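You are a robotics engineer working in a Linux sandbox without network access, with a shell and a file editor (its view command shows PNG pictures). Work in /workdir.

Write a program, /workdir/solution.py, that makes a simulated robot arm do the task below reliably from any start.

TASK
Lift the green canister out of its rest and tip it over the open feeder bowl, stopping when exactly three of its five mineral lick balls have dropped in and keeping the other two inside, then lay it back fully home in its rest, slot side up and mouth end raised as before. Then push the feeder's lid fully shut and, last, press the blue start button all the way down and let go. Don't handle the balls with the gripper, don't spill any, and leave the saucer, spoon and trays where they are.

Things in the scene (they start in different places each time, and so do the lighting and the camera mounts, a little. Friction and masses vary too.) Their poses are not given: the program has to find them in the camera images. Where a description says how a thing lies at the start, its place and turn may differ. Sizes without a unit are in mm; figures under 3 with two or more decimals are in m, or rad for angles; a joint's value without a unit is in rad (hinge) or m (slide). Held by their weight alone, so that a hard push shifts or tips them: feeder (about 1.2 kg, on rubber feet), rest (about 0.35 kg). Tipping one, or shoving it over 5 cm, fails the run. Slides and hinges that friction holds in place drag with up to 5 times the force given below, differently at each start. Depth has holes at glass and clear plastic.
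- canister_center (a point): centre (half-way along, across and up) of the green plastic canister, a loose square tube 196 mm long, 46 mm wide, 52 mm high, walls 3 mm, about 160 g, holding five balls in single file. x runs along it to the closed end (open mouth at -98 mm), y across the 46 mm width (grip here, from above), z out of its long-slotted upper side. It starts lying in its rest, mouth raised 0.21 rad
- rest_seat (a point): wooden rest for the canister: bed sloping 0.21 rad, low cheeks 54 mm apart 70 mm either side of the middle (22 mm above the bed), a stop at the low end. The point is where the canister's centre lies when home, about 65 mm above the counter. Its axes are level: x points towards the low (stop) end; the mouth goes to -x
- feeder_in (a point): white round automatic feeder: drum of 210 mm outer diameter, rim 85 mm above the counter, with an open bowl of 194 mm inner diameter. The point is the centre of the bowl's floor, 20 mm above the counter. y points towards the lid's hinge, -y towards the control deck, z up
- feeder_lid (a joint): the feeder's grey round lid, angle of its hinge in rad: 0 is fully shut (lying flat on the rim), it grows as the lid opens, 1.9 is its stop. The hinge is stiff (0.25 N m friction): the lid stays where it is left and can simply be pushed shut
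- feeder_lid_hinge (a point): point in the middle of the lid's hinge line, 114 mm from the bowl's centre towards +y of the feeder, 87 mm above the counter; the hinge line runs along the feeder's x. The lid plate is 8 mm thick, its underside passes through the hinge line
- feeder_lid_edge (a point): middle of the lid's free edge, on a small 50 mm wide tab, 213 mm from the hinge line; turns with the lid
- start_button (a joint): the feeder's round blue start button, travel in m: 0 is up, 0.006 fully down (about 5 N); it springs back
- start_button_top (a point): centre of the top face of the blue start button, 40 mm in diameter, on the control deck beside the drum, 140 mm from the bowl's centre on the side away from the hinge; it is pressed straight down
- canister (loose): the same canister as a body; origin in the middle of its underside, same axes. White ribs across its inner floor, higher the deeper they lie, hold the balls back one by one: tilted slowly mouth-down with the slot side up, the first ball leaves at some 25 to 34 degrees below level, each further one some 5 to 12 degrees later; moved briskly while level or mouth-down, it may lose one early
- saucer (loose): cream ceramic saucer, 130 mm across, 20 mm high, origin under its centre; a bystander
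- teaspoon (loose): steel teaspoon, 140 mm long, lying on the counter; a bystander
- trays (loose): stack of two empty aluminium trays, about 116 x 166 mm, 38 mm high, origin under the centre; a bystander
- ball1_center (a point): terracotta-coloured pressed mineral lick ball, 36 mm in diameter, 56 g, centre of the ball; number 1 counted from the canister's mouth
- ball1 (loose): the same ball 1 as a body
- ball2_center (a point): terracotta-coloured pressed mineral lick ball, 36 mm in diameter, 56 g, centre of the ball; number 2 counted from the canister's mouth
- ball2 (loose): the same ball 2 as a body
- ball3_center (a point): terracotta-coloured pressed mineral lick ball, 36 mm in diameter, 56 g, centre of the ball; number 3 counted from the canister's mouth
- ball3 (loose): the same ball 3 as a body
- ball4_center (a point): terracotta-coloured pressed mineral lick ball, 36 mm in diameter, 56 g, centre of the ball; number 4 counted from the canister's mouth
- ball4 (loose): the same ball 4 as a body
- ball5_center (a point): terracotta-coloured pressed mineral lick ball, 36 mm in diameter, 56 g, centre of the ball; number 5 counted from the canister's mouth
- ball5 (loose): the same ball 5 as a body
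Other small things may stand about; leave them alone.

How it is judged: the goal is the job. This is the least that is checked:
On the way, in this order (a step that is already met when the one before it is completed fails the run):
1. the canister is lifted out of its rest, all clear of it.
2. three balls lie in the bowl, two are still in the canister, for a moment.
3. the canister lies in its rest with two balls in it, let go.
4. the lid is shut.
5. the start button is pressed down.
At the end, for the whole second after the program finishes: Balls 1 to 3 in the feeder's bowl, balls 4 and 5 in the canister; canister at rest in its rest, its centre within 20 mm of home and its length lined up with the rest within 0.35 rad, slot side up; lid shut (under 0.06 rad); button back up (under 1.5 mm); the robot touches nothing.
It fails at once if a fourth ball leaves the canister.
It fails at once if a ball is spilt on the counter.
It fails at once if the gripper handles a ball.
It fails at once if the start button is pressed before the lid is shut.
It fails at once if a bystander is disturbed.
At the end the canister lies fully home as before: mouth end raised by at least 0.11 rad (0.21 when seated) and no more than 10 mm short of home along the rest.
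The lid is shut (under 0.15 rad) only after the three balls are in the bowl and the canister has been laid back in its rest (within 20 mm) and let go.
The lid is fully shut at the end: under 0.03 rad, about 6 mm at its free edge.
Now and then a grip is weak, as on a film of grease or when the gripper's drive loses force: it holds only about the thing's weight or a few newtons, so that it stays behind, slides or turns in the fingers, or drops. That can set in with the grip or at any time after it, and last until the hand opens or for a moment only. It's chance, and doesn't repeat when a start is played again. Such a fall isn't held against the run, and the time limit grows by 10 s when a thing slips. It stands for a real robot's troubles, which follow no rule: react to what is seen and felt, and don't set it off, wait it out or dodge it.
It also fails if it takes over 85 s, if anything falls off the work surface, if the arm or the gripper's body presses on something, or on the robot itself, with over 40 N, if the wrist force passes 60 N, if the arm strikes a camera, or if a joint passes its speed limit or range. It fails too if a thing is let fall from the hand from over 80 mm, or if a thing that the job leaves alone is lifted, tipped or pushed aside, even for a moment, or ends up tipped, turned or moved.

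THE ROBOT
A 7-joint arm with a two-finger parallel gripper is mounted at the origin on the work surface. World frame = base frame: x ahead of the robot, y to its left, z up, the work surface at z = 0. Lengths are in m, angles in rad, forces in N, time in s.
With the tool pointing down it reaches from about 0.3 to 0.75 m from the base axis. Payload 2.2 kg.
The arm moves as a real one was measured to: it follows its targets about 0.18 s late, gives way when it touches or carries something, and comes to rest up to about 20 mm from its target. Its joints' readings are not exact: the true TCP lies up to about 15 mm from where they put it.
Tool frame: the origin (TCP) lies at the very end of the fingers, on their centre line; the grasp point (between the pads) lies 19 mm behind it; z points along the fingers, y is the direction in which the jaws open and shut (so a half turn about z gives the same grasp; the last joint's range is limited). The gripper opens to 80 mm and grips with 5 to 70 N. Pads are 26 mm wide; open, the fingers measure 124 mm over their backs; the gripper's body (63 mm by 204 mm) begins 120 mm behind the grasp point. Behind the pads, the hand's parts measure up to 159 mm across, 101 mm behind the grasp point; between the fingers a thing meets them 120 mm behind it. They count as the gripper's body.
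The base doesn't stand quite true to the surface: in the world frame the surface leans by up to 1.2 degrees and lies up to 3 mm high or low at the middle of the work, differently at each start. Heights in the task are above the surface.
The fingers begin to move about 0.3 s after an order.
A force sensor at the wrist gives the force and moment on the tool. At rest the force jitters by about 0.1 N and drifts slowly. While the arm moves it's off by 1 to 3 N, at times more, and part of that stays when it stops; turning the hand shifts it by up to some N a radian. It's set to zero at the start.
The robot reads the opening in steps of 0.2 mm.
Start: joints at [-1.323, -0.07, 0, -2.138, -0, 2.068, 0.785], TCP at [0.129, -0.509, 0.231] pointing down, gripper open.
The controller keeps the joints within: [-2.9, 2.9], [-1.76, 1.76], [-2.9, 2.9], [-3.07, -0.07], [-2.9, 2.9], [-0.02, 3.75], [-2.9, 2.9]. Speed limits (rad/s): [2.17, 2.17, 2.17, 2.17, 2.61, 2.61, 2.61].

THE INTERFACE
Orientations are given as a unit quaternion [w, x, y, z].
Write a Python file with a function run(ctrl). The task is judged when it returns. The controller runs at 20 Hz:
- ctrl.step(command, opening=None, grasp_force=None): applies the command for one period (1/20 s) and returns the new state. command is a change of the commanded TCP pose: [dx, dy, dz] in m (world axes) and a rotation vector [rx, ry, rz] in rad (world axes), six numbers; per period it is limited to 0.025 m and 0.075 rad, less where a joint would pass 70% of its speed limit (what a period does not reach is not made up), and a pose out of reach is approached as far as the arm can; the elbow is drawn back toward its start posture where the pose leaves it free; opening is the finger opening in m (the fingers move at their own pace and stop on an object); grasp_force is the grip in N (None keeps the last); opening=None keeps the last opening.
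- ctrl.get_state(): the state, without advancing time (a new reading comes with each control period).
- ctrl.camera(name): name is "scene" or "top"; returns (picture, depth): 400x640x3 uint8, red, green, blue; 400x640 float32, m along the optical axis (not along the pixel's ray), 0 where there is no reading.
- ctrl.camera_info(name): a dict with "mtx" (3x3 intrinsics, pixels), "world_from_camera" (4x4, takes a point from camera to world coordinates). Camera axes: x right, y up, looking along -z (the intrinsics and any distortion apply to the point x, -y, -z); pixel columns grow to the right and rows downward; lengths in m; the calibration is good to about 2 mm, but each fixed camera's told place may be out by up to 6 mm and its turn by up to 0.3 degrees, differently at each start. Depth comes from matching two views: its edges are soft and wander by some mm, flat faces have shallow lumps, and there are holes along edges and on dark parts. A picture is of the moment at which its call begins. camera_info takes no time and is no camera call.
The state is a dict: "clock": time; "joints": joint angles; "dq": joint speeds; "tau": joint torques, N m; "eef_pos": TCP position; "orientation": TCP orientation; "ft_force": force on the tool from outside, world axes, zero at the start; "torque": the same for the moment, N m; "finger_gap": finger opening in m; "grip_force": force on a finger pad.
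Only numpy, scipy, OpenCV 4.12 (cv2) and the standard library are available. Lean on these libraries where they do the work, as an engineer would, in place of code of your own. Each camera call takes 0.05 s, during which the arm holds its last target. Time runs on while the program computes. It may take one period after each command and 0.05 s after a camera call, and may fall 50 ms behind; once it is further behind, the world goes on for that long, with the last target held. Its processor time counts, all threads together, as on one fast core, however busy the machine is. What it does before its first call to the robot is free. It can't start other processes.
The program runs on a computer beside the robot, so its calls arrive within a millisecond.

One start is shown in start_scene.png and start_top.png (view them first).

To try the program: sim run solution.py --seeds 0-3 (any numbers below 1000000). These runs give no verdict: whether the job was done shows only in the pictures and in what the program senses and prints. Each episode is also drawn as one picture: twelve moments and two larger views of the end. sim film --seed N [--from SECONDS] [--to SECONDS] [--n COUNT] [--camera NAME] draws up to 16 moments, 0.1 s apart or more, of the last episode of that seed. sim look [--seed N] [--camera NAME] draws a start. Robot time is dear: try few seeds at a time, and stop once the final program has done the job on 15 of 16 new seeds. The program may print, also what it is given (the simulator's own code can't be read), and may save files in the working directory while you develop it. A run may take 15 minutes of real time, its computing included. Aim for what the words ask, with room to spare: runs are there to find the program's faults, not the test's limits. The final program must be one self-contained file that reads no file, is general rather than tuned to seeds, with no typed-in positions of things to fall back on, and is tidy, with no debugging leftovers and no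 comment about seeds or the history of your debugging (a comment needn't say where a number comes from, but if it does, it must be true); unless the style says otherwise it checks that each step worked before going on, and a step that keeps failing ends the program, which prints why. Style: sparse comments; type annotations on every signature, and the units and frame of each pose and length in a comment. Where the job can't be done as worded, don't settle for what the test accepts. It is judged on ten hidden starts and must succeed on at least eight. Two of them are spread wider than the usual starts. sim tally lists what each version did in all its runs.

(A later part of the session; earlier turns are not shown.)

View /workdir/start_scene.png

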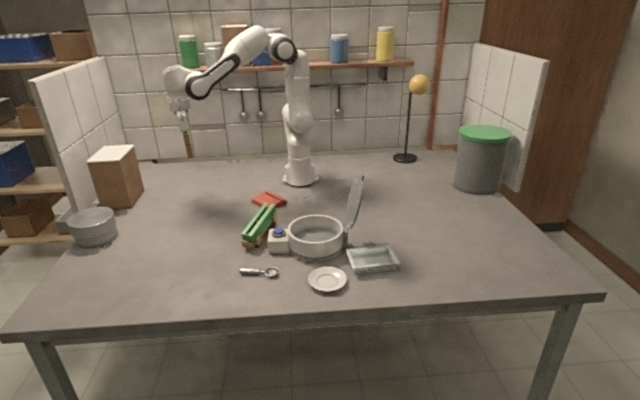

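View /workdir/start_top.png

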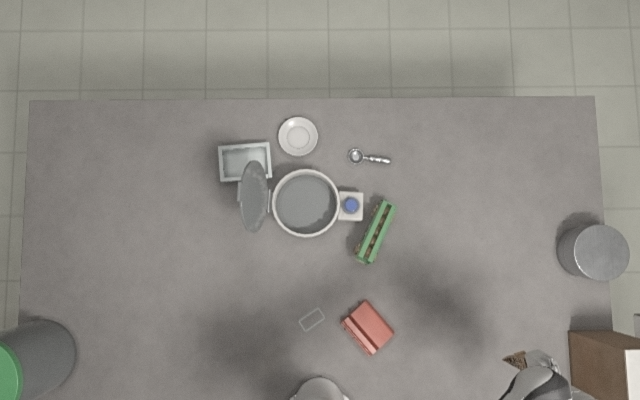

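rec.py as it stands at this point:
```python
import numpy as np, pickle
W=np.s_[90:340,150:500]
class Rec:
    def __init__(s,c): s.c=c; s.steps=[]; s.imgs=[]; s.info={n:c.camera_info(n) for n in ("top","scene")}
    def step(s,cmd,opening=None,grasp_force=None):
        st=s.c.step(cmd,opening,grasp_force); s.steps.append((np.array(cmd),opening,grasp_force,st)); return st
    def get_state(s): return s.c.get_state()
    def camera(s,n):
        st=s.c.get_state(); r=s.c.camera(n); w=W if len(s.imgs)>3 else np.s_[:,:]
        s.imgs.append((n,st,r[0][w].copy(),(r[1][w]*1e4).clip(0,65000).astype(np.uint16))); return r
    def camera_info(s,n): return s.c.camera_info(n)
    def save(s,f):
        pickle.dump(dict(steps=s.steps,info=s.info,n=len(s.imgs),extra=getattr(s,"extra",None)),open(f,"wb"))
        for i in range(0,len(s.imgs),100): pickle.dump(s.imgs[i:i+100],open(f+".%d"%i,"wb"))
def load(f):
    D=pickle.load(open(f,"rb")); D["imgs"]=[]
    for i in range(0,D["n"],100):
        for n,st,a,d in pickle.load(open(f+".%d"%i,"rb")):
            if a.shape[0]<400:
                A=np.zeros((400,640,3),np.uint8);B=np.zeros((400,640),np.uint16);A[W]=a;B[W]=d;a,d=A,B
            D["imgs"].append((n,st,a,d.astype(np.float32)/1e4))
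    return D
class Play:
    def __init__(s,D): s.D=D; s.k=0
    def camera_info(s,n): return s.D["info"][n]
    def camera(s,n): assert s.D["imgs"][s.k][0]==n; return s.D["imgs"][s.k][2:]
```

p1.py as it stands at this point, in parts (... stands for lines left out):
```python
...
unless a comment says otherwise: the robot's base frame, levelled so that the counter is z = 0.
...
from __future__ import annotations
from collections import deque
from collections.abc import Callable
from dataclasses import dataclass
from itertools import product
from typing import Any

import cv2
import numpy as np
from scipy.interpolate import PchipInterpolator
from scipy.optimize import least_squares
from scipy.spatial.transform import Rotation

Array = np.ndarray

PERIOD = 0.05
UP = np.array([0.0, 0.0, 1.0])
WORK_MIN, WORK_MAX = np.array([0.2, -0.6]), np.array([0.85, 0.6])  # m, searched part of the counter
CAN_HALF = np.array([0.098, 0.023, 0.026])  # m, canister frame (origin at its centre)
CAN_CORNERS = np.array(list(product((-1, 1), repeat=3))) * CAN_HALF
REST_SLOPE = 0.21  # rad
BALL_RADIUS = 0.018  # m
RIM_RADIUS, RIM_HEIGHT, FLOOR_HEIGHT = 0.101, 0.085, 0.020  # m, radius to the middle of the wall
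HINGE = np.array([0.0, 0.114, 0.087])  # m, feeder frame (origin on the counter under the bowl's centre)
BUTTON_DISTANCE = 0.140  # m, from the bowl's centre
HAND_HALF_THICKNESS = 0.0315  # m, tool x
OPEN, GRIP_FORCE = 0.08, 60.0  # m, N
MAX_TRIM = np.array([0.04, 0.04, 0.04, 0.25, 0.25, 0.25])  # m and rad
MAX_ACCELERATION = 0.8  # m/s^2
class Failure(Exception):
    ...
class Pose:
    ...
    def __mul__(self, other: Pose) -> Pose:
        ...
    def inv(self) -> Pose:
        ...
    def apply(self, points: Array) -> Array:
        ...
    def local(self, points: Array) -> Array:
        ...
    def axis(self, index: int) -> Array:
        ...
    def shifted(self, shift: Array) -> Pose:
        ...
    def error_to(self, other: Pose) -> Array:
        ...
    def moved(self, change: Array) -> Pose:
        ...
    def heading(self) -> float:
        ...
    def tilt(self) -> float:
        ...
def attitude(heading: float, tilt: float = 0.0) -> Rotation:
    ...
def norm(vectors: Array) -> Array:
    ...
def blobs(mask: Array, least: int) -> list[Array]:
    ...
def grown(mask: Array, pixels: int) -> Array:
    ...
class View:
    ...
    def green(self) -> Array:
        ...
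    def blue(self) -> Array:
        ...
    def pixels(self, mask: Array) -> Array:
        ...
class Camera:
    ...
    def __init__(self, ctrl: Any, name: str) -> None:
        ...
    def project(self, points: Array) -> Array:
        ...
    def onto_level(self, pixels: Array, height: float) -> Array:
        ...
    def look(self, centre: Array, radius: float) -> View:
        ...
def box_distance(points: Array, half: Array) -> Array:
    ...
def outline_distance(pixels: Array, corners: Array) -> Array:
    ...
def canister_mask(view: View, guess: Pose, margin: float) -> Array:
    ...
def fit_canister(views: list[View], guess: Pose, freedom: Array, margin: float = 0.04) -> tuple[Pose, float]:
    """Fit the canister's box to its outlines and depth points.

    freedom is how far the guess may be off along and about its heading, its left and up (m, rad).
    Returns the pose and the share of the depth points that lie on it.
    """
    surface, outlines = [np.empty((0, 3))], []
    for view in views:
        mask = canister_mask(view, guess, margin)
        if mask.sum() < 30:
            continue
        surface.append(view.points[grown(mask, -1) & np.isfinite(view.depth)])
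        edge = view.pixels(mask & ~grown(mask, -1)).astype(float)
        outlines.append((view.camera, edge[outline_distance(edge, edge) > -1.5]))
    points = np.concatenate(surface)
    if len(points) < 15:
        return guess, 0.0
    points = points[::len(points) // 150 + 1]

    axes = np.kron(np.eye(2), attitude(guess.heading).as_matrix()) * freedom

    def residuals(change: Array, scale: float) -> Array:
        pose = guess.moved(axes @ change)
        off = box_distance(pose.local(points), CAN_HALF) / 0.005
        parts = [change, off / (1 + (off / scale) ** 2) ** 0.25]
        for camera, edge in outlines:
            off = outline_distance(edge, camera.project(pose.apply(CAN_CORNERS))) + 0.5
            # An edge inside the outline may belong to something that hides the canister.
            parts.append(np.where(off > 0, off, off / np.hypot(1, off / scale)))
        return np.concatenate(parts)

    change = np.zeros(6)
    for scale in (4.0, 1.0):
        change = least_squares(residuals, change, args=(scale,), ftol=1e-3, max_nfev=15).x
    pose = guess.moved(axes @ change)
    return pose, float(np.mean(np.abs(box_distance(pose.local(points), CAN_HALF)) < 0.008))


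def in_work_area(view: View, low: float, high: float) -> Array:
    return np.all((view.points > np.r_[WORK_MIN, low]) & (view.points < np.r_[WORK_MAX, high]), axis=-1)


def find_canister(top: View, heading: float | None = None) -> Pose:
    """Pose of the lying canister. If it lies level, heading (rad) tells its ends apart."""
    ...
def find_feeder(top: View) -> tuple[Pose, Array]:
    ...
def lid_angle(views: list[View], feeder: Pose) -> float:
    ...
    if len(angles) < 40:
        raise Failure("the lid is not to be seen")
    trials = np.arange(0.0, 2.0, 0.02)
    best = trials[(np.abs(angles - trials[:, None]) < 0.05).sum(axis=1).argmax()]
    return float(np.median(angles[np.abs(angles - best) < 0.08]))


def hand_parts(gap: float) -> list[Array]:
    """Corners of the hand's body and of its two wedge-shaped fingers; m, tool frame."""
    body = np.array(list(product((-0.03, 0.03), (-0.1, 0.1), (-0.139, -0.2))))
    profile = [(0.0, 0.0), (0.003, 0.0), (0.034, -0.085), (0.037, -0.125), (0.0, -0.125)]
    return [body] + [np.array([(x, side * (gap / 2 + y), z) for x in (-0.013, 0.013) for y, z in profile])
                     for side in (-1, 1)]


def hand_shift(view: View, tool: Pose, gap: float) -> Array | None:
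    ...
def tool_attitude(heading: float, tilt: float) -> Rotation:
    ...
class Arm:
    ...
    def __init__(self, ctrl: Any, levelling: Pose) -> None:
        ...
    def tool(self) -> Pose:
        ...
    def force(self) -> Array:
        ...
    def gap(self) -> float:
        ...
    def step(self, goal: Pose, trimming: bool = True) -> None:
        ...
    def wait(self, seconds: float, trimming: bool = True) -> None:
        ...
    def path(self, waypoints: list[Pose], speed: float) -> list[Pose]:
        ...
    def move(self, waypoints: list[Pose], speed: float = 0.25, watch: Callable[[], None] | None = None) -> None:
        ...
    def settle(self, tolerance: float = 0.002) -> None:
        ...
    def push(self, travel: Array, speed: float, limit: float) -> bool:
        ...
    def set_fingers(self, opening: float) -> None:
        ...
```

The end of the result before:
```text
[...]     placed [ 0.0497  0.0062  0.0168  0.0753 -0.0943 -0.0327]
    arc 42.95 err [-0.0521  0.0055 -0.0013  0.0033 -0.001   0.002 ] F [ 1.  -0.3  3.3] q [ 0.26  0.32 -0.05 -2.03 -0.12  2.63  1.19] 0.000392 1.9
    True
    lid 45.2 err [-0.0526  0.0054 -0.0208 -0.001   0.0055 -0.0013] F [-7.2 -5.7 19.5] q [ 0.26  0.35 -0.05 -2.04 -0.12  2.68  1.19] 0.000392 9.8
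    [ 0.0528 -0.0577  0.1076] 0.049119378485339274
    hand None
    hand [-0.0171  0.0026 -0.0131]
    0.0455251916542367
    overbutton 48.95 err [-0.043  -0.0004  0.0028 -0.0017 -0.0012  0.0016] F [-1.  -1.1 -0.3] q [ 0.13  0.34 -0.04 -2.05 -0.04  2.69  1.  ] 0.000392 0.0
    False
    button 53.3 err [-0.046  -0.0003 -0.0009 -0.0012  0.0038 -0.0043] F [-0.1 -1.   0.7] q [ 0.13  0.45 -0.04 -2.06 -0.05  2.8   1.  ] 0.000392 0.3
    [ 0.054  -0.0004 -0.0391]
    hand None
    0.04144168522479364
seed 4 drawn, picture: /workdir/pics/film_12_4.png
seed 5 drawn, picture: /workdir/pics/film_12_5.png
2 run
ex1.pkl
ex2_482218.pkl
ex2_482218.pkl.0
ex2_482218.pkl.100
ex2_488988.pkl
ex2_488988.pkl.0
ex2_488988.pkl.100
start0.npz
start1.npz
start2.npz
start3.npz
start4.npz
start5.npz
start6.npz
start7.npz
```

```bash
cd /workdir; cat > v4.py <<'E'
from p1 import *
from rec import *
import sys
D=load("data/ex2_488988.pkl"); c=Play(D)
c.k=0; top=Camera(c,"top"); c.k=1; sc=Camera(c,"scene"); sc.pose=sc.pose.shifted(np.array([.0042,.001,.0011]))
bowl=np.array([.47,.136,.07])
fr=[(i,x) for i,x in enumerate(D["imgs"]) if 11.5<x[1]["clock"]<25.7]
def tilt(st): 
    r=Rotation.from_quat(st["orientation"],scalar_first=True).as_matrix(); return np.arcsin(r[2,0])+.25
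out=[]
for cam,h in ((sc,30),(top,45)):
    u=cam.project(bowl).astype(int); L=[x for i,x in fr if x[0]==cam.name][6::2][:30]
    T=[]
    for n,st,a,d in L:
        im=cv2.resize(a[u[1]-h:u[1]+h,u[0]-h:u[0]+h,::-1],(192,192),interpolation=cv2.INTER_CUBIC); cv2.putText(im,"%.1f %.0f"%(st["clock"],np.degrees(tilt(st))),(2,14),0,.5,(0,255,255)); T.append(im)
    out+= [np.hstack(T[i:i+10]) for i in range(0,30,10)]
cv2.imwrite("a.png",np.vstack(out))
def plot(t,Y,names,f):
    im=np.full((170*len(Y),1800,3),255,np.uint8)
    for k,(y,n) in enumerate(zip(Y,names)):
        lo,hi=y.min(),y.max(); P=np.c_[(t-t[0])/(t[-1]-t[0])*1790,170*k+160-(y-lo)/(hi-lo)*150].astype(np.int32)
        cv2.polylines(im,[P],False,(200,0,0)); cv2.putText(im,"%s %.3f..%.3f"%(n,lo,hi),(5,170*k+15),0,.6,(0,0,0))
    for s in range(int(t[0])+1,int(t[-1])+1):
        x=int((s-t[0])/(t[-1]-t[0])*1790); cv2.line(im,(x,0),(x,im.shape[0]),(220,220,220)); cv2.putText(im,str(s),(x,im.shape[0]-3),0,.5,(0,0,0))
    cv2.imwrite(f,im)
S=[s[3] for s in D["steps"] if 11.5<s[3]["clock"]<25.7]; t=np.array([s["clock"] for s in S]); F=np.array([s["ft_force"] for s in S]); M=np.array([s["torque"] for s in S]); a=np.array([tilt(s) for s in S])
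dt=lambda y: y-np.polyval(np.polyfit(t,y,1),t)
plot(t,[dt(a),F[:,0],F[:,2],dt(M[:,1]),M[:,0]],["tilt-lin","fx","fz","my-lin","mx"],"b.png")
T=[]
for i,(n,st,a,d) in enumerate(D["imgs"]):
    if n!="scene" or i<4 or 11.6<st["clock"]<25.7: continue
    c.k=i; tool=top.levelling*Pose(st["eef_pos"],Rotation.from_quat(st["orientation"],scalar_first=True))
    s=hand_shift(sc.look(tool.apply(np.array([0,0,-.1])),.2),tool,st["finger_gap"])
    if s is None: s=np.zeros(3)
    u=sc.project(tool.apply(np.array([0,0,-.08]))).astype(int)
    im=cv2.resize(a[u[1]-40:u[1]+40,u[0]-40:u[0]+40,::-1],(480,480),interpolation=cv2.INTER_CUBIC)
    for p in hand_parts(st["finger_gap"]): cv2.polylines(im,[cv2.convexHull(((sc.project(tool.shifted(s).apply(p))-u+40.5)*6).astype(np.int32))],True,(0,255,255))
    cv2.putText(im,"%.1f %s"%(st["clock"],(s*1000).round()),(2,14),0,.5,(0,255,255)); T.append(im)
print(len(T)); T=[T[i] for i in (0,2,5,7,9,11,15,-3)]
cv2.imwrite("c.png",np.vstack([np.hstack(T[:4]),np.hstack(T[4:8])]))
E
python3 v4.py
```

View /workdir/a.png

View /workdir/b.png

View /workdir/c.png

```text
20
```

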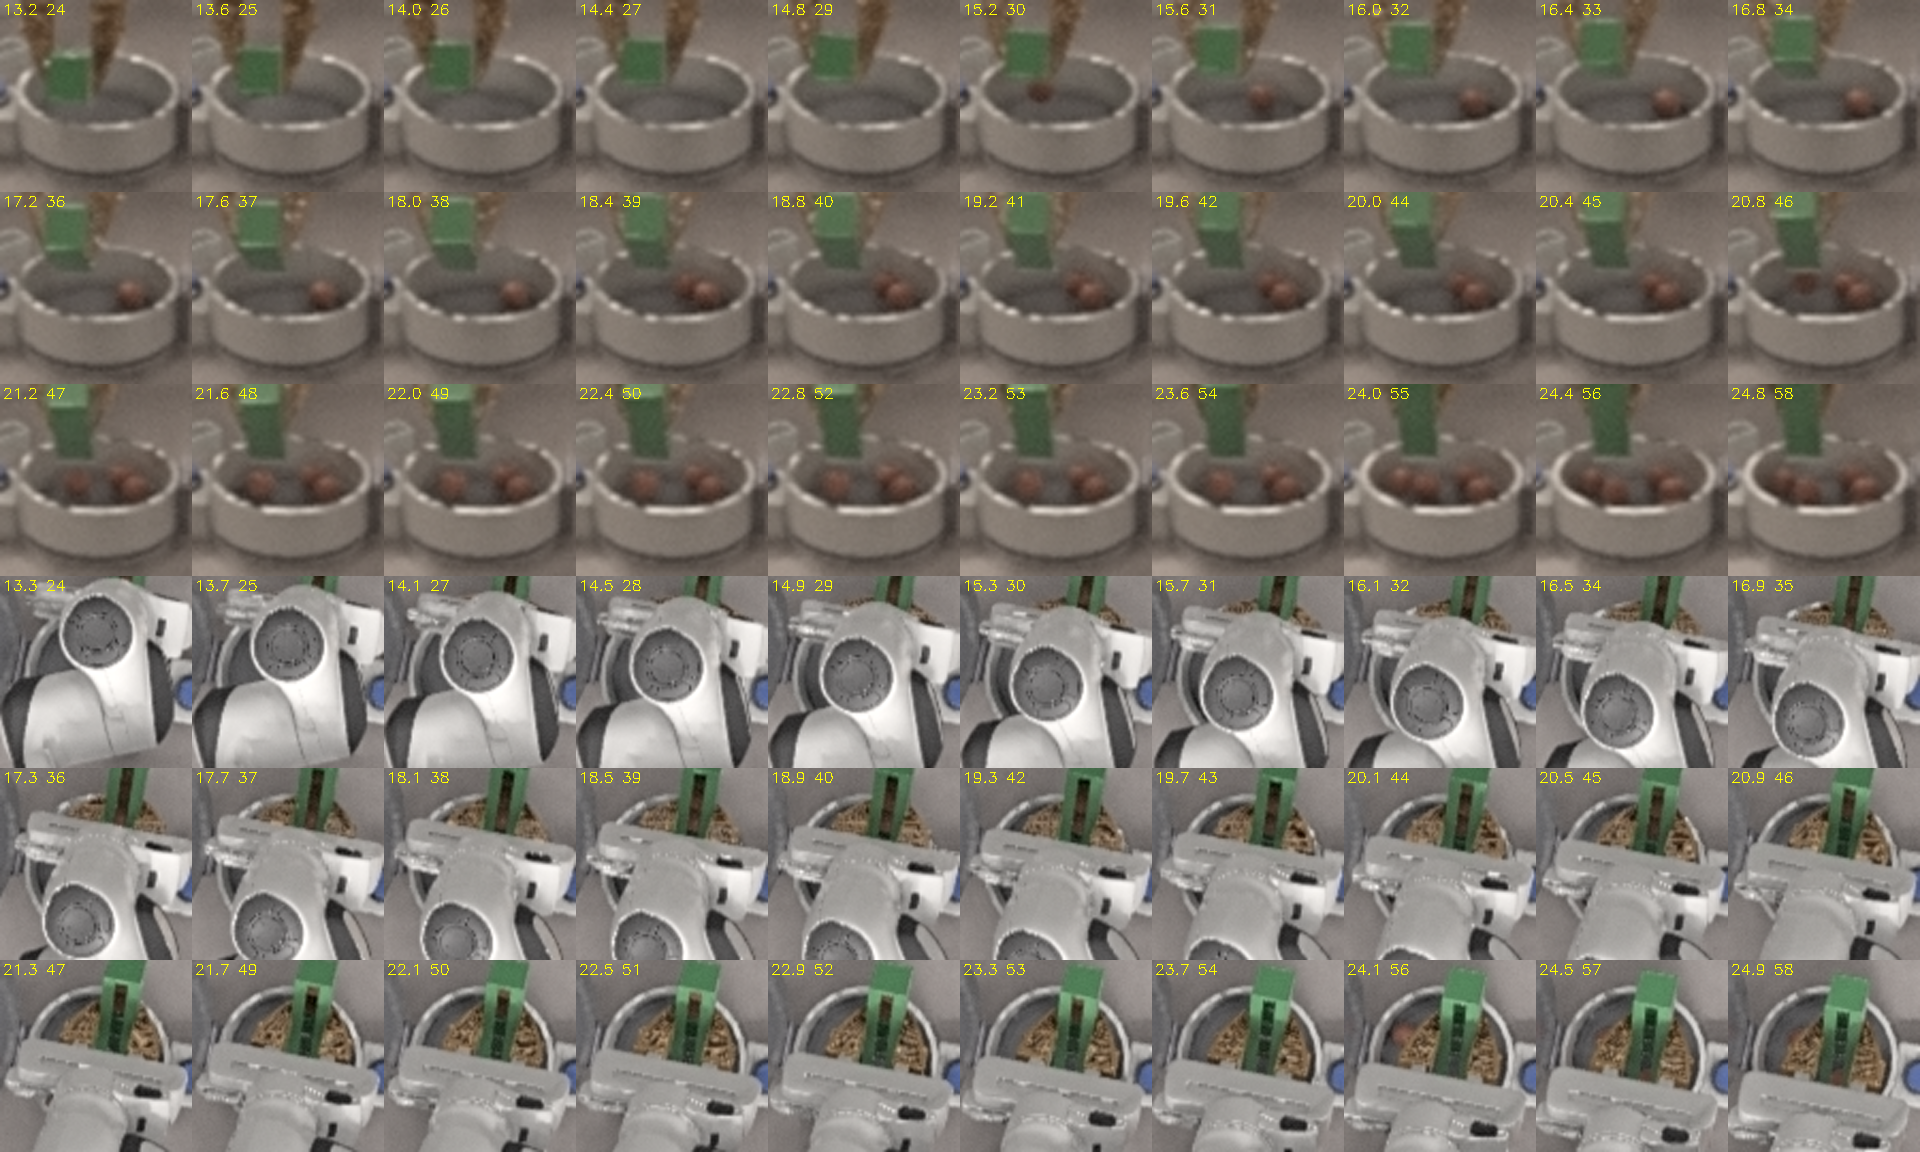

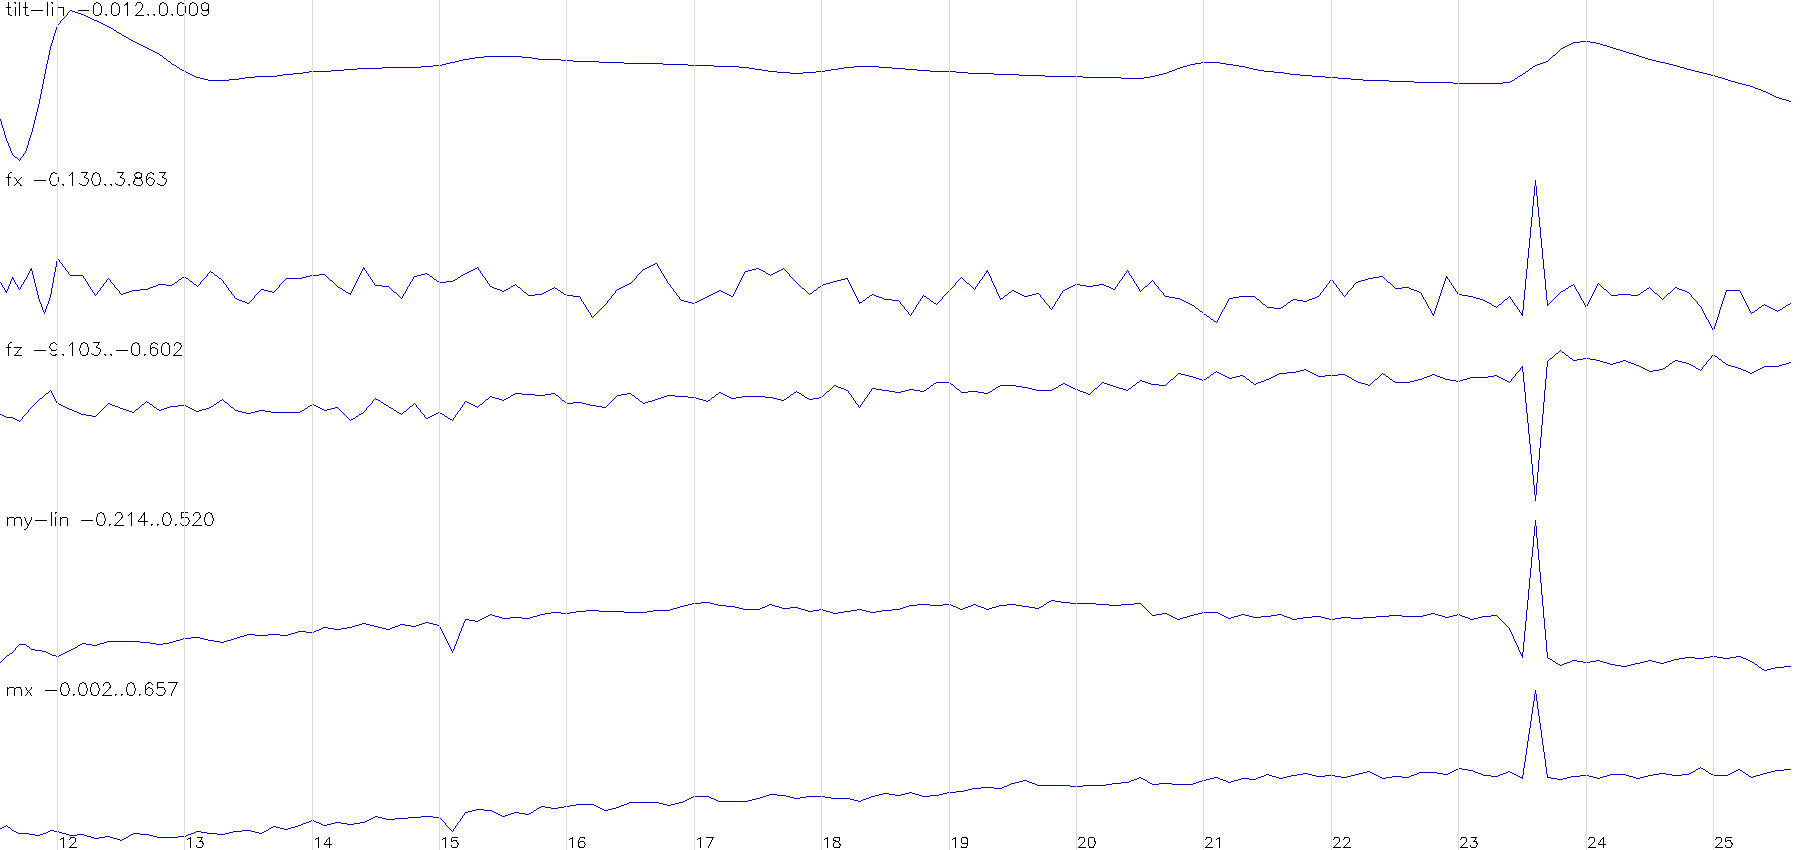

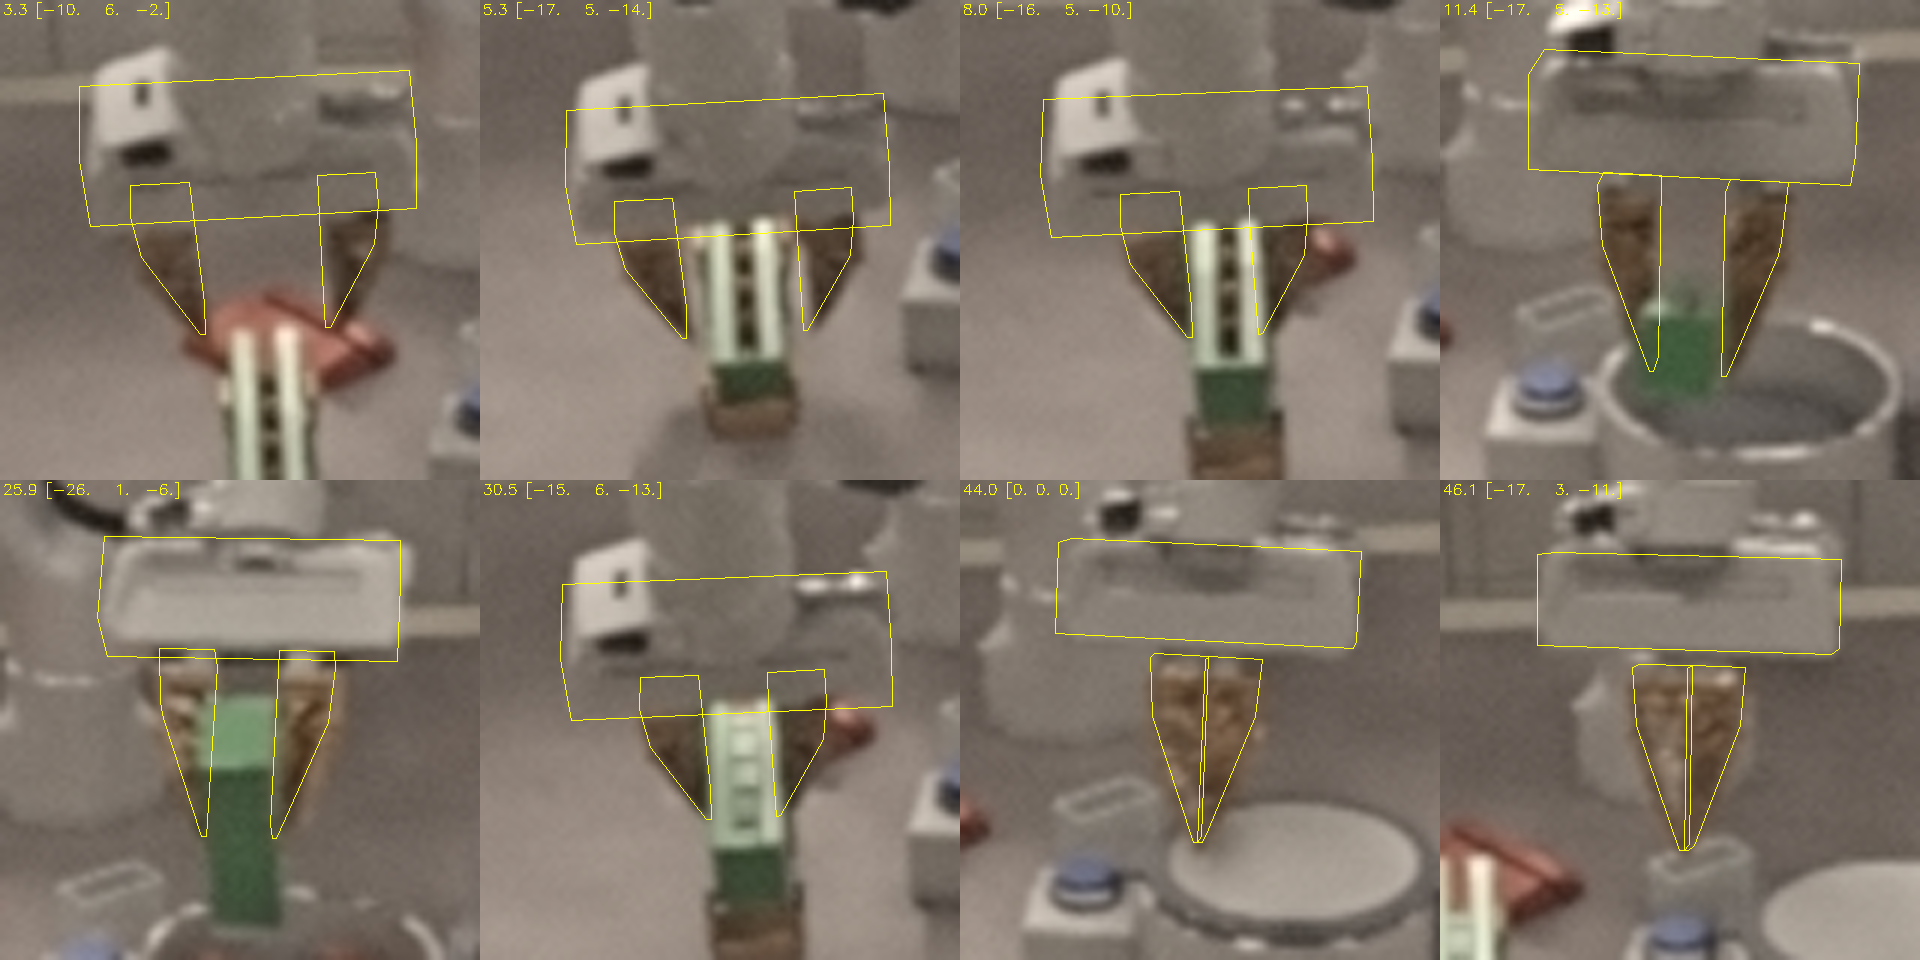

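```bash
cd /workdir; python3 - <<'E'
s=open("p1.py").read()
a=s.index("    points = points[::len(points) // 150 + 1]"); b=s.index("def in_work_area")
s=s[:a]+'''    points = points[::len(points) // 200 + 1]
    axes = np.kron(np.eye(2), attitude(guess.heading).as_matrix()) * freedom

    def residuals(change: Array, scale: float, points: Array) -> Array:
        pose = guess.moved(axes @ change)
        off = box_distance(pose.local(points), CAN_HALF) / 0.005
        parts = [change, off / (1 + (off / scale) ** 2) ** 0.25]
        for camera, edge in outlines:
            off = outline_distance(edge, camera.project(pose.apply(CAN_CORNERS))) + 0.5
            # An edge inside the outline may belong to something that hides the canister.
            parts.append(np.where(off > 0, off, off / np.hypot(1, off / scale)))
        return np.concatenate(parts)

    change, solid = np.zeros(6), points
    for scale in (4.0, 1.0):
        change = least_squares(residuals, change, args=(scale, solid), ftol=1e-3, max_nfev=15).x
        pose = guess.moved(axes @ change)
        x, y, z = pose.local(points).T
        solid = points[(np.abs(y) > 0.012) | (x > 0.088) | (z < -0.02)]  # without the slot
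    on_box = np.abs(box_distance(pose.local(solid), CAN_HALF)) < 0.008
    return pose, float(on_box.sum() / max(len(on_box), 15))


'''+s[b:]
s=s.replace('''def hand_parts(''','''def count_balls(views: list[View], feeder: Pose) -> int:
    """The number of balls on the bowl's floor that best explains the terracotta pixels."""
    grid = np.array(list(product(np.arange(-0.084, 0.085, 0.006), repeat=2)))
    grid = grid[norm(grid) < 0.086]
    places = feeder.pos + np.c_[grid, np.full(len(grid), FLOOR_HEIGHT + BALL_RADIUS)]
    covers, evidence = [], []
    for view in views:
        everything = np.ones(view.depth.shape, bool)
        opening = view.camera.onto_level(view.pixels(everything), RIM_HEIGHT) - feeder.pos
        visible = (norm(opening[:, :2]) < RIM_RADIUS - 0.004).reshape(everything.shape)
        visible &= ~grown(view.points[..., 2] > RIM_HEIGHT + 0.015, 2)
        radius = BALL_RADIUS * view.camera.focal[0] / view.camera.pose.local(places)[:, 2:]
        covers.append(cdist(view.camera.project(places), view.pixels(visible)) < radius)
        redness = (view.colour[..., 0] - view.colour[..., 1])[visible]
        evidence.append(np.clip(redness / 0.05 - 1, -1, 1) / (np.pi * radius.mean() ** 2))
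    cover, evidence = np.hstack(covers).astype(np.float32), np.concatenate(evidence).astype(np.float32)
    likely = cover @ evidence > 0.2
    cover, apart = cover[likely], cdist(grid[likely], grid[likely]) > 1.7 * BALL_RADIUS

    # Beam search: add one ball at a time for as long as it explains enough new pixels.
    covered, free, scores = np.zeros((1, len(evidence)), np.float32), np.ones((1, len(cover)), bool), np.zeros(1)
    for count in range(5):
        totals = np.where(free, scores[:, None] + ((1 - covered) * evidence) @ cover.T, -np.inf)
        if totals.size == 0 or totals.max() < scores[0] + 0.25:
            return count
        rows, added = np.unravel_index(np.argsort(-totals, axis=None)[:150], totals.shape)
        covered, free, scores = np.maximum(covered[rows], cover[added]), free[rows] & apart[added], totals[rows, added]
    return 5


def hand_parts(''')
s=s.replace("from scipy.spatial.transform","from scipy.spatial.distance import cdist\nfrom scipy.spatial.transform")
s=s.replace("(0.034, -0.085), (0.037, -0.125)","(0.036, -0.08), (0.039, -0.125)").replace("(-0.139, -0.2)","(-0.135, -0.2)")
open("p1.py","w").write(s)
open("p1d.py","w").write(s.replace("        if totals.size == 0","        G.append(round(float(totals.max()-scores[0]),2) if totals.size else 0)\n        if totals.size == 0")+"\nG=[]\n")
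E
cat > t2.py <<'E'
from p1d import *
from rec import *
import time
np.set_printoptions(precision=4,suppress=True,linewidth=200)
ims=[]
for f in ("488988","482218"):
    D=load(f"data/ex2_{f}.pkl"); c=Play(D)
    c.k=0; top=Camera(c,"top"); c.k=1; sc=Camera(c,"scene"); c.k=2; mid=np.array([.525,0,0])
    tv=top.look(mid,.6); can=find_canister(tv); fe,b=find_feeder(tv); print(can.pos,can.heading,can.tilt)
    home=Pose(np.r_[can.pos[:2],.065],attitude(can.heading,-.21)); c.k=3
    cs,sh=fit_canister([sc.look(home.pos,.16)],home,np.array([.02,.02,.001,.005,.005,.005])); sc.pose=sc.pose.shifted(home.pos-cs.pos)
    tool=lambda st: top.levelling*Pose(st["eef_pos"],Rotation.from_quat(st["orientation"],scalar_first=True))
    held=None
    for i,(n,st,a,d) in enumerate(D["imgs"]):
        c.k=i; t=st["clock"]
        if held is None and st["grip_force"]>30: held=tool(st).inv()*home
        if 12.5<t<26 and n=="scene" and i%4<2 or t>29 and n=="top":
            t0=time.time(); G.clear(); v=(sc if n=="scene" else top).look(fe.pos+UP*.06,.13); k=count_balls([v],fe); print(round(t,1),n,k,G,round(time.time()-t0,3))
        if held is not None and st["grip_force"]>30 and n=="scene" and D["imgs"][i+1][0]=="top" and (not 12.5<t<25.6 or i%16<2):
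            p=tool(st)*held; v=[sc.look(p.pos,.17)]; c.k+=1; v.append(top.look(p.pos,.17)); fr=np.array([.02,.02,.02,.01,.2,.01])
            t0=time.time();q,sh=fit_canister(v,p,fr);t1=time.time()-t0; q2,sh2=fit_canister(v[:1],p,fr); print("   fit",round(t,1),p.error_to(q),round(sh,2),p.error_to(q2),round(sh2,2),round(t1,3))
        if n=="top" and st["grip_force"]<30 and t>30:
            try: print("placed",home.error_to(find_canister(top.look(mid,.6))))
            except Failure: pass
    a=[x for x in D["imgs"] if x[0]=="top" and x[1]["clock"]>11][0]; u=top.project(home.pos).astype(int)
    ims.append(cv2.resize(a[2][u[1]-50:u[1]+50,u[0]-35:u[0]+35,::-1],None,fx=7,fy=7,interpolation=0))
    z=top.pose.apply(top.rays*a[3][...,None])[u[1]-50:u[1]+50,u[0]-35:u[0]+35,2]
    ims.append(cv2.resize(cv2.applyColorMap(np.clip(z/.09*255,0,255).astype(np.uint8),cv2.COLORMAP_TURBO),None,fx=7,fy=7,interpolation=0))
cv2.imwrite("a.png",np.hstack(ims))
E
OMP_NUM_THREADS=1 python3 t2.py
```

View /workdir/a.png

```text
[ 0.4774 -0.1553  0.0648] 0.05435020585816916 -0.19574134486013903
   fit 6.2 [ 0.0006  0.0018  0.0013  0.0181 -0.0034 -0.0061] 0.96 [ 0.0015  0.001   0.0064  0.0102  0.0765 -0.0017] 0.98 0.021
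   fit 7.9 [ 0.0024  0.0017 -0.0004  0.0177 -0.0272 -0.0031] 0.97 [ 0.0034  0.0016 -0.      0.0113 -0.0097 -0.0013] 1.0 0.029
   fit 11.3 [-0.0096 -0.0027  0.0008  0.0032  0.0469 -0.0062] 0.98 [-0.0084 -0.0058 -0.0006  0.0098  0.0441 -0.0034] 0.98 0.03
   fit 12.0 [-0.0086 -0.0027 -0.0024 -0.0106  0.0199 -0.0097] 0.92 [-0.0094 -0.0085 -0.0047  0.0021  0.0264  0.0035] 0.95 0.028
   fit 12.2 [-0.0096 -0.003  -0.0007 -0.0068  0.0324 -0.0074] 0.95 [-0.0081 -0.0071 -0.0024  0.0038  0.0346  0.0014] 0.98 0.036
   fit 12.4 [-0.0096 -0.0027 -0.0017 -0.01    0.029  -0.0087] 0.97 [-0.0092 -0.007  -0.0035  0.0025  0.0309  0.001 ] 0.99 0.033
12.6 scene 0 [0] 0.005
13.0 scene 0 [0] 0.004
13.4 scene 0 [0] 0.004
13.8 scene 0 [0] 0.007
   fit 13.8 [-0.0132 -0.0024  0.0014 -0.0054  0.0738 -0.0165] 0.99 [-0.0122 -0.0076  0.0002  0.009   0.0784  0.0038] 1.0 0.039
14.2 scene 0 [0] 0.006
14.6 scene 0 [0] 0.003
15.0 scene 0 [0] 0.003
15.4 scene 0 [0] 0.003
   fit 15.4 [-0.0122 -0.0031 -0.0009 -0.0135 -0.0256 -0.0143] 0.98 [-0.0123 -0.0076  0.0012 -0.008  -0.0126  0.0125] 0.97 0.037
15.8 scene 0 [0] 0.006
16.2 scene 0 [0.21] 0.004
16.6 scene 0 [0] 0.004
17.0 scene 0 [0] 0.004
   fit 17.0 [-0.0143 -0.0045  0.0001 -0.0093 -0.0027 -0.0072] 0.99 [-0.0131 -0.0075  0.0004 -0.0085 -0.0088  0.0049] 0.99 0.029
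17.4 scene 0 [0] 0.004
17.8 scene 0 [0] 0.004
18.2 scene 0 [0.23] 0.006
18.6 scene 1 [0.41, 0.13] 0.004
   fit 18.6 [-0.0139 -0.0051 -0.0003 -0.0101 -0.0261 -0.0102] 0.98 [-0.0119 -0.0069 -0.0002 -0.004  -0.0392 -0.0073] 0.99 0.036
19.0 scene 1 [0.46, 0.13] 0.005
19.4 scene 1 [0.41, 0.11] 0.004
19.8 scene 1 [0.44, 0.13] 0.005
20.2 scene 1 [0.44, 0.1] 0.006
   fit 20.2 [-0.0136 -0.0046 -0.0025 -0.0137 -0.0378 -0.0152] 0.99 [-0.0117 -0.0065 -0.0014  0.0005 -0.0384 -0.0043] 1.0 0.034
20.6 scene 1 [0.46, 0.14] 0.004
21.0 scene 1 [0.5, 0.13] 0.004
21.4 scene 1 [0.47, 0.08] 0.004
21.8 scene 1 [0.48, 0.09] 0.004
   fit 21.8 [-0.0162 -0.0052  0.0003 -0.0204  0.0031 -0.0229] 0.97 [-0.0152 -0.007  -0.0006 -0.0003 -0.0275 -0.0081] 1.0 0.034
22.2 scene 1 [0.5, 0.08] 0.006
22.6 scene 1 [0.51, 0.08] 0.005
23.0 scene 1 [0.51, 0.21] 0.005
23.4 scene 1 [0.49, 0.08] 0.006
   fit 23.4 [-0.0151 -0.0046  0.0017 -0.0162 -0.0008 -0.031 ] 0.94 [-0.0139 -0.007   0.0028  0.0024 -0.0027 -0.0066] 0.97 0.036
23.8 scene 2 [0.71, 0.46, 0.21] 0.007
24.2 scene 2 [0.54, 0.41, 0.2] 0.006
24.6 scene 2 [0.51, 0.39, 0.16] 0.006
25.0 scene 2 [0.52, 0.38, 0.17] 0.006
   fit 25.0 [-0.0154 -0.0046  0.0018 -0.0209  0.0113 -0.0387] 0.94 [-0.0129 -0.0066  0.0021  0.0015 -0.0094 -0.0094] 0.99 0.033
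25.4 scene 2 [0.49, 0.45, 0.16] 0.007
   fit 25.6 [-0.0165 -0.004   0.0031 -0.0157  0.0282 -0.0415] 0.98 [-0.0145 -0.0058  0.0036  0.0069  0.0035 -0.0096] 0.98 0.028
25.8 scene 2 [0.48, 0.39, 0.16] 0.006
   fit 25.8 [-0.0164 -0.004   0.0032 -0.0176  0.0279 -0.0368] 0.95 [-0.0146 -0.0059  0.0026  0.0052 -0.0022 -0.0058] 1.0 0.024
   fit 30.4 [ 0.0042  0.0013  0.0019  0.0171  0.0231 -0.0087] 0.94 [ 0.0046  0.0009  0.0053  0.0152  0.0905 -0.0065] 0.91 0.034
30.4 top 5 [0.87, 0.76, 0.67, 0.62, 0.54] 0.041
   fit 32.3 [ 0.0018  0.0019  0.0085  0.0222 -0.0788 -0.0106] 0.87 [ 0.005   0.0019  0.0117  0.0171 -0.0651 -0.0011] 0.8 0.045
32.4 top 5 [0.86, 0.74, 0.67, 0.61, 0.53] 0.024
38.5 top 5 [0.87, 0.76, 0.69, 0.65, 0.6] 0.025
placed [-0.0052  0.0024  0.0051  0.07   -0.0385 -0.0244]
52.4 top 0 [0] 0.007
placed [-0.0049  0.0021  0.003   0.0611 -0.0167 -0.0277]
[ 0.4777 -0.1512  0.0662] -0.4707052480747518 -0.18088302118099517
   fit 6.0 [ 0.0019  0.0049 -0.0009 -0.0012 -0.0051 -0.0031] 0.91 [ 0.0019  0.0049 -0.0022 -0.0133 -0.0255 -0.0057] 0.9 0.027
   fit 7.7 [ 0.0035  0.0059  0.0009  0.0076  0.0165 -0.0043] 0.96 [ 0.0031  0.0054  0.0004  0.0055  0.0159 -0.0001] 0.96 0.035
   fit 12.0 [-0.0063  0.0099 -0.0066 -0.0159  0.032   0.0225] 0.84 [-0.0016  0.0116 -0.005   0.0006  0.0403  0.0001] 0.99 0.032
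12.8 scene 0 [0] 0.004
   fit 12.8 [-0.0052  0.0078 -0.0039 -0.0035  0.0747  0.0058] 0.95 [-0.0052  0.0078 -0.0039 -0.0035  0.0747  0.0058] 0.95 0.02
13.2 scene 0 [0] 0.004
13.7 scene 0 [0] 0.003
14.1 scene 0 [0] 0.004
14.4 scene 0 [0] 0.003
   fit 14.4 [-0.005   0.0095 -0.0044  0.0038  0.0706  0.0089] 0.93 [-0.005   0.0095 -0.0044  0.0038  0.0706  0.0089] 0.93 0.026
14.8 scene 0 [0] 0.004
15.2 scene 0 [0] 0.003
15.7 scene 0 [0] 0.003
16.1 scene 0 [0] 0.003
   fit 16.1 [-0.0051  0.0076 -0.0038  0.0027  0.0511  0.0039] 0.99 [-0.0051  0.0076 -0.0038  0.0027  0.0511  0.0039] 0.99 0.026
16.4 scene 0 [0] 0.004
16.9 scene 0 [0] 0.003
17.2 scene 0 [0] 0.003
17.6 scene 0 [0] 0.004
   fit 17.6 [-0.0062  0.0078 -0.0034 -0.0114  0.0829 -0.0167] 0.97 [-0.003   0.0102 -0.0077 -0.0146 -0.1079  0.0003] 0.99 0.042
18.1 scene 0 [0] 0.003
18.4 scene 0 [0] 0.003
18.9 scene 0 [0] 0.003
19.2 scene 0 [0] 0.003
   fit 19.2 [-0.0066  0.0063 -0.0051 -0.0246 -0.0556 -0.0021] 0.94 [-0.0068  0.0085 -0.0047 -0.0133 -0.0593  0.0072] 0.98 0.035
19.6 scene 0 [0] 0.004
20.1 scene 0 [0] 0.004
20.4 scene 0 [0] 0.004
20.9 scene 0 [0] 0.004
   fit 20.9 [-0.007   0.0057 -0.005  -0.0157 -0.0414  0.0052] 0.97 [-0.0072  0.0068 -0.0048 -0.0087 -0.0415  0.01  ] 0.99 0.035
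21.2 scene 0 [0] 0.005
21.6 scene 0 [0] 0.005
22.1 scene 0 [0] 0.005
22.4 scene 0 [0] 0.004
   fit 22.4 [-0.0078  0.0049 -0.0052 -0.0199 -0.0243  0.0153] 0.97 [-0.0079  0.0054 -0.0052 -0.0139 -0.0247  0.0182] 0.98 0.03
22.9 scene 0 [0] 0.005
23.2 scene 0 [0] 0.005
23.6 scene 0 [0] 0.004
24.1 scene 0 [0] 0.003
   fit 24.1 [-0.0114  0.0059 -0.0029 -0.0083  0.0015  0.0176] 0.98 [-0.0114  0.0059 -0.0029 -0.0083  0.0015  0.0176] 0.98 0.024
24.4 scene 0 [0] 0.005
24.9 scene 0 [0] 0.004
25.2 scene 0 [0] 0.005
25.6 scene 0 [0] 0.005
   fit 25.6 [-0.0084  0.0049 -0.0078 -0.0106 -0.0444  0.0129] 0.98 [-0.0084  0.0049 -0.0078 -0.0106 -0.0444  0.0129] 0.98 0.032
   fit 25.9 [-0.009   0.0049 -0.0059 -0.0056 -0.0085  0.0167] 0.99 [-0.009   0.0049 -0.0059 -0.0056 -0.0085  0.0167] 0.99 0.028
   fit 26.1 [-0.0062  0.0052 -0.0073 -0.0064 -0.0487  0.0106] 0.99 [-0.0062  0.0052 -0.0073 -0.0064 -0.0487  0.0106] 0.99 0.033
   fit 26.2 [-0.0077  0.0053 -0.0058  0.0044 -0.0263  0.0105] 0.99 [-0.0077  0.0053 -0.0058  0.0044 -0.0263  0.0105] 0.99 0.013
   fit 26.4 [-0.0078  0.0056 -0.0082  0.0034 -0.0461  0.0128] 0.99 [-0.0078  0.0056 -0.0082  0.0034 -0.0461  0.0128] 0.99 0.026
   fit 31.8 [ 0.0039  0.0047 -0.0011  0.0086  0.0102  0.0024] 0.96 [ 0.004   0.0051 -0.0014  0.0044  0.0089  0.0033] 0.97 0.049
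31.9 top 0 [0] 0.017
   fit 33.2 [ 0.0035  0.0061 -0.0018  0.0109  0.0108 -0.0114] 0.9 [ 0.0044  0.0053 -0.0023  0.0111  0.0157 -0.0085] 0.95 0.02
33.3 top 0 [0] 0.015
39.5 top 0 [0] 0.015
placed [ 0.0497  0.006   0.0156  0.0752 -0.0883 -0.0306]
54.8 top 0 [0] 0.003
placed [ 0.048   0.0058  0.0142  0.0359 -0.0629 -0.0116]
```

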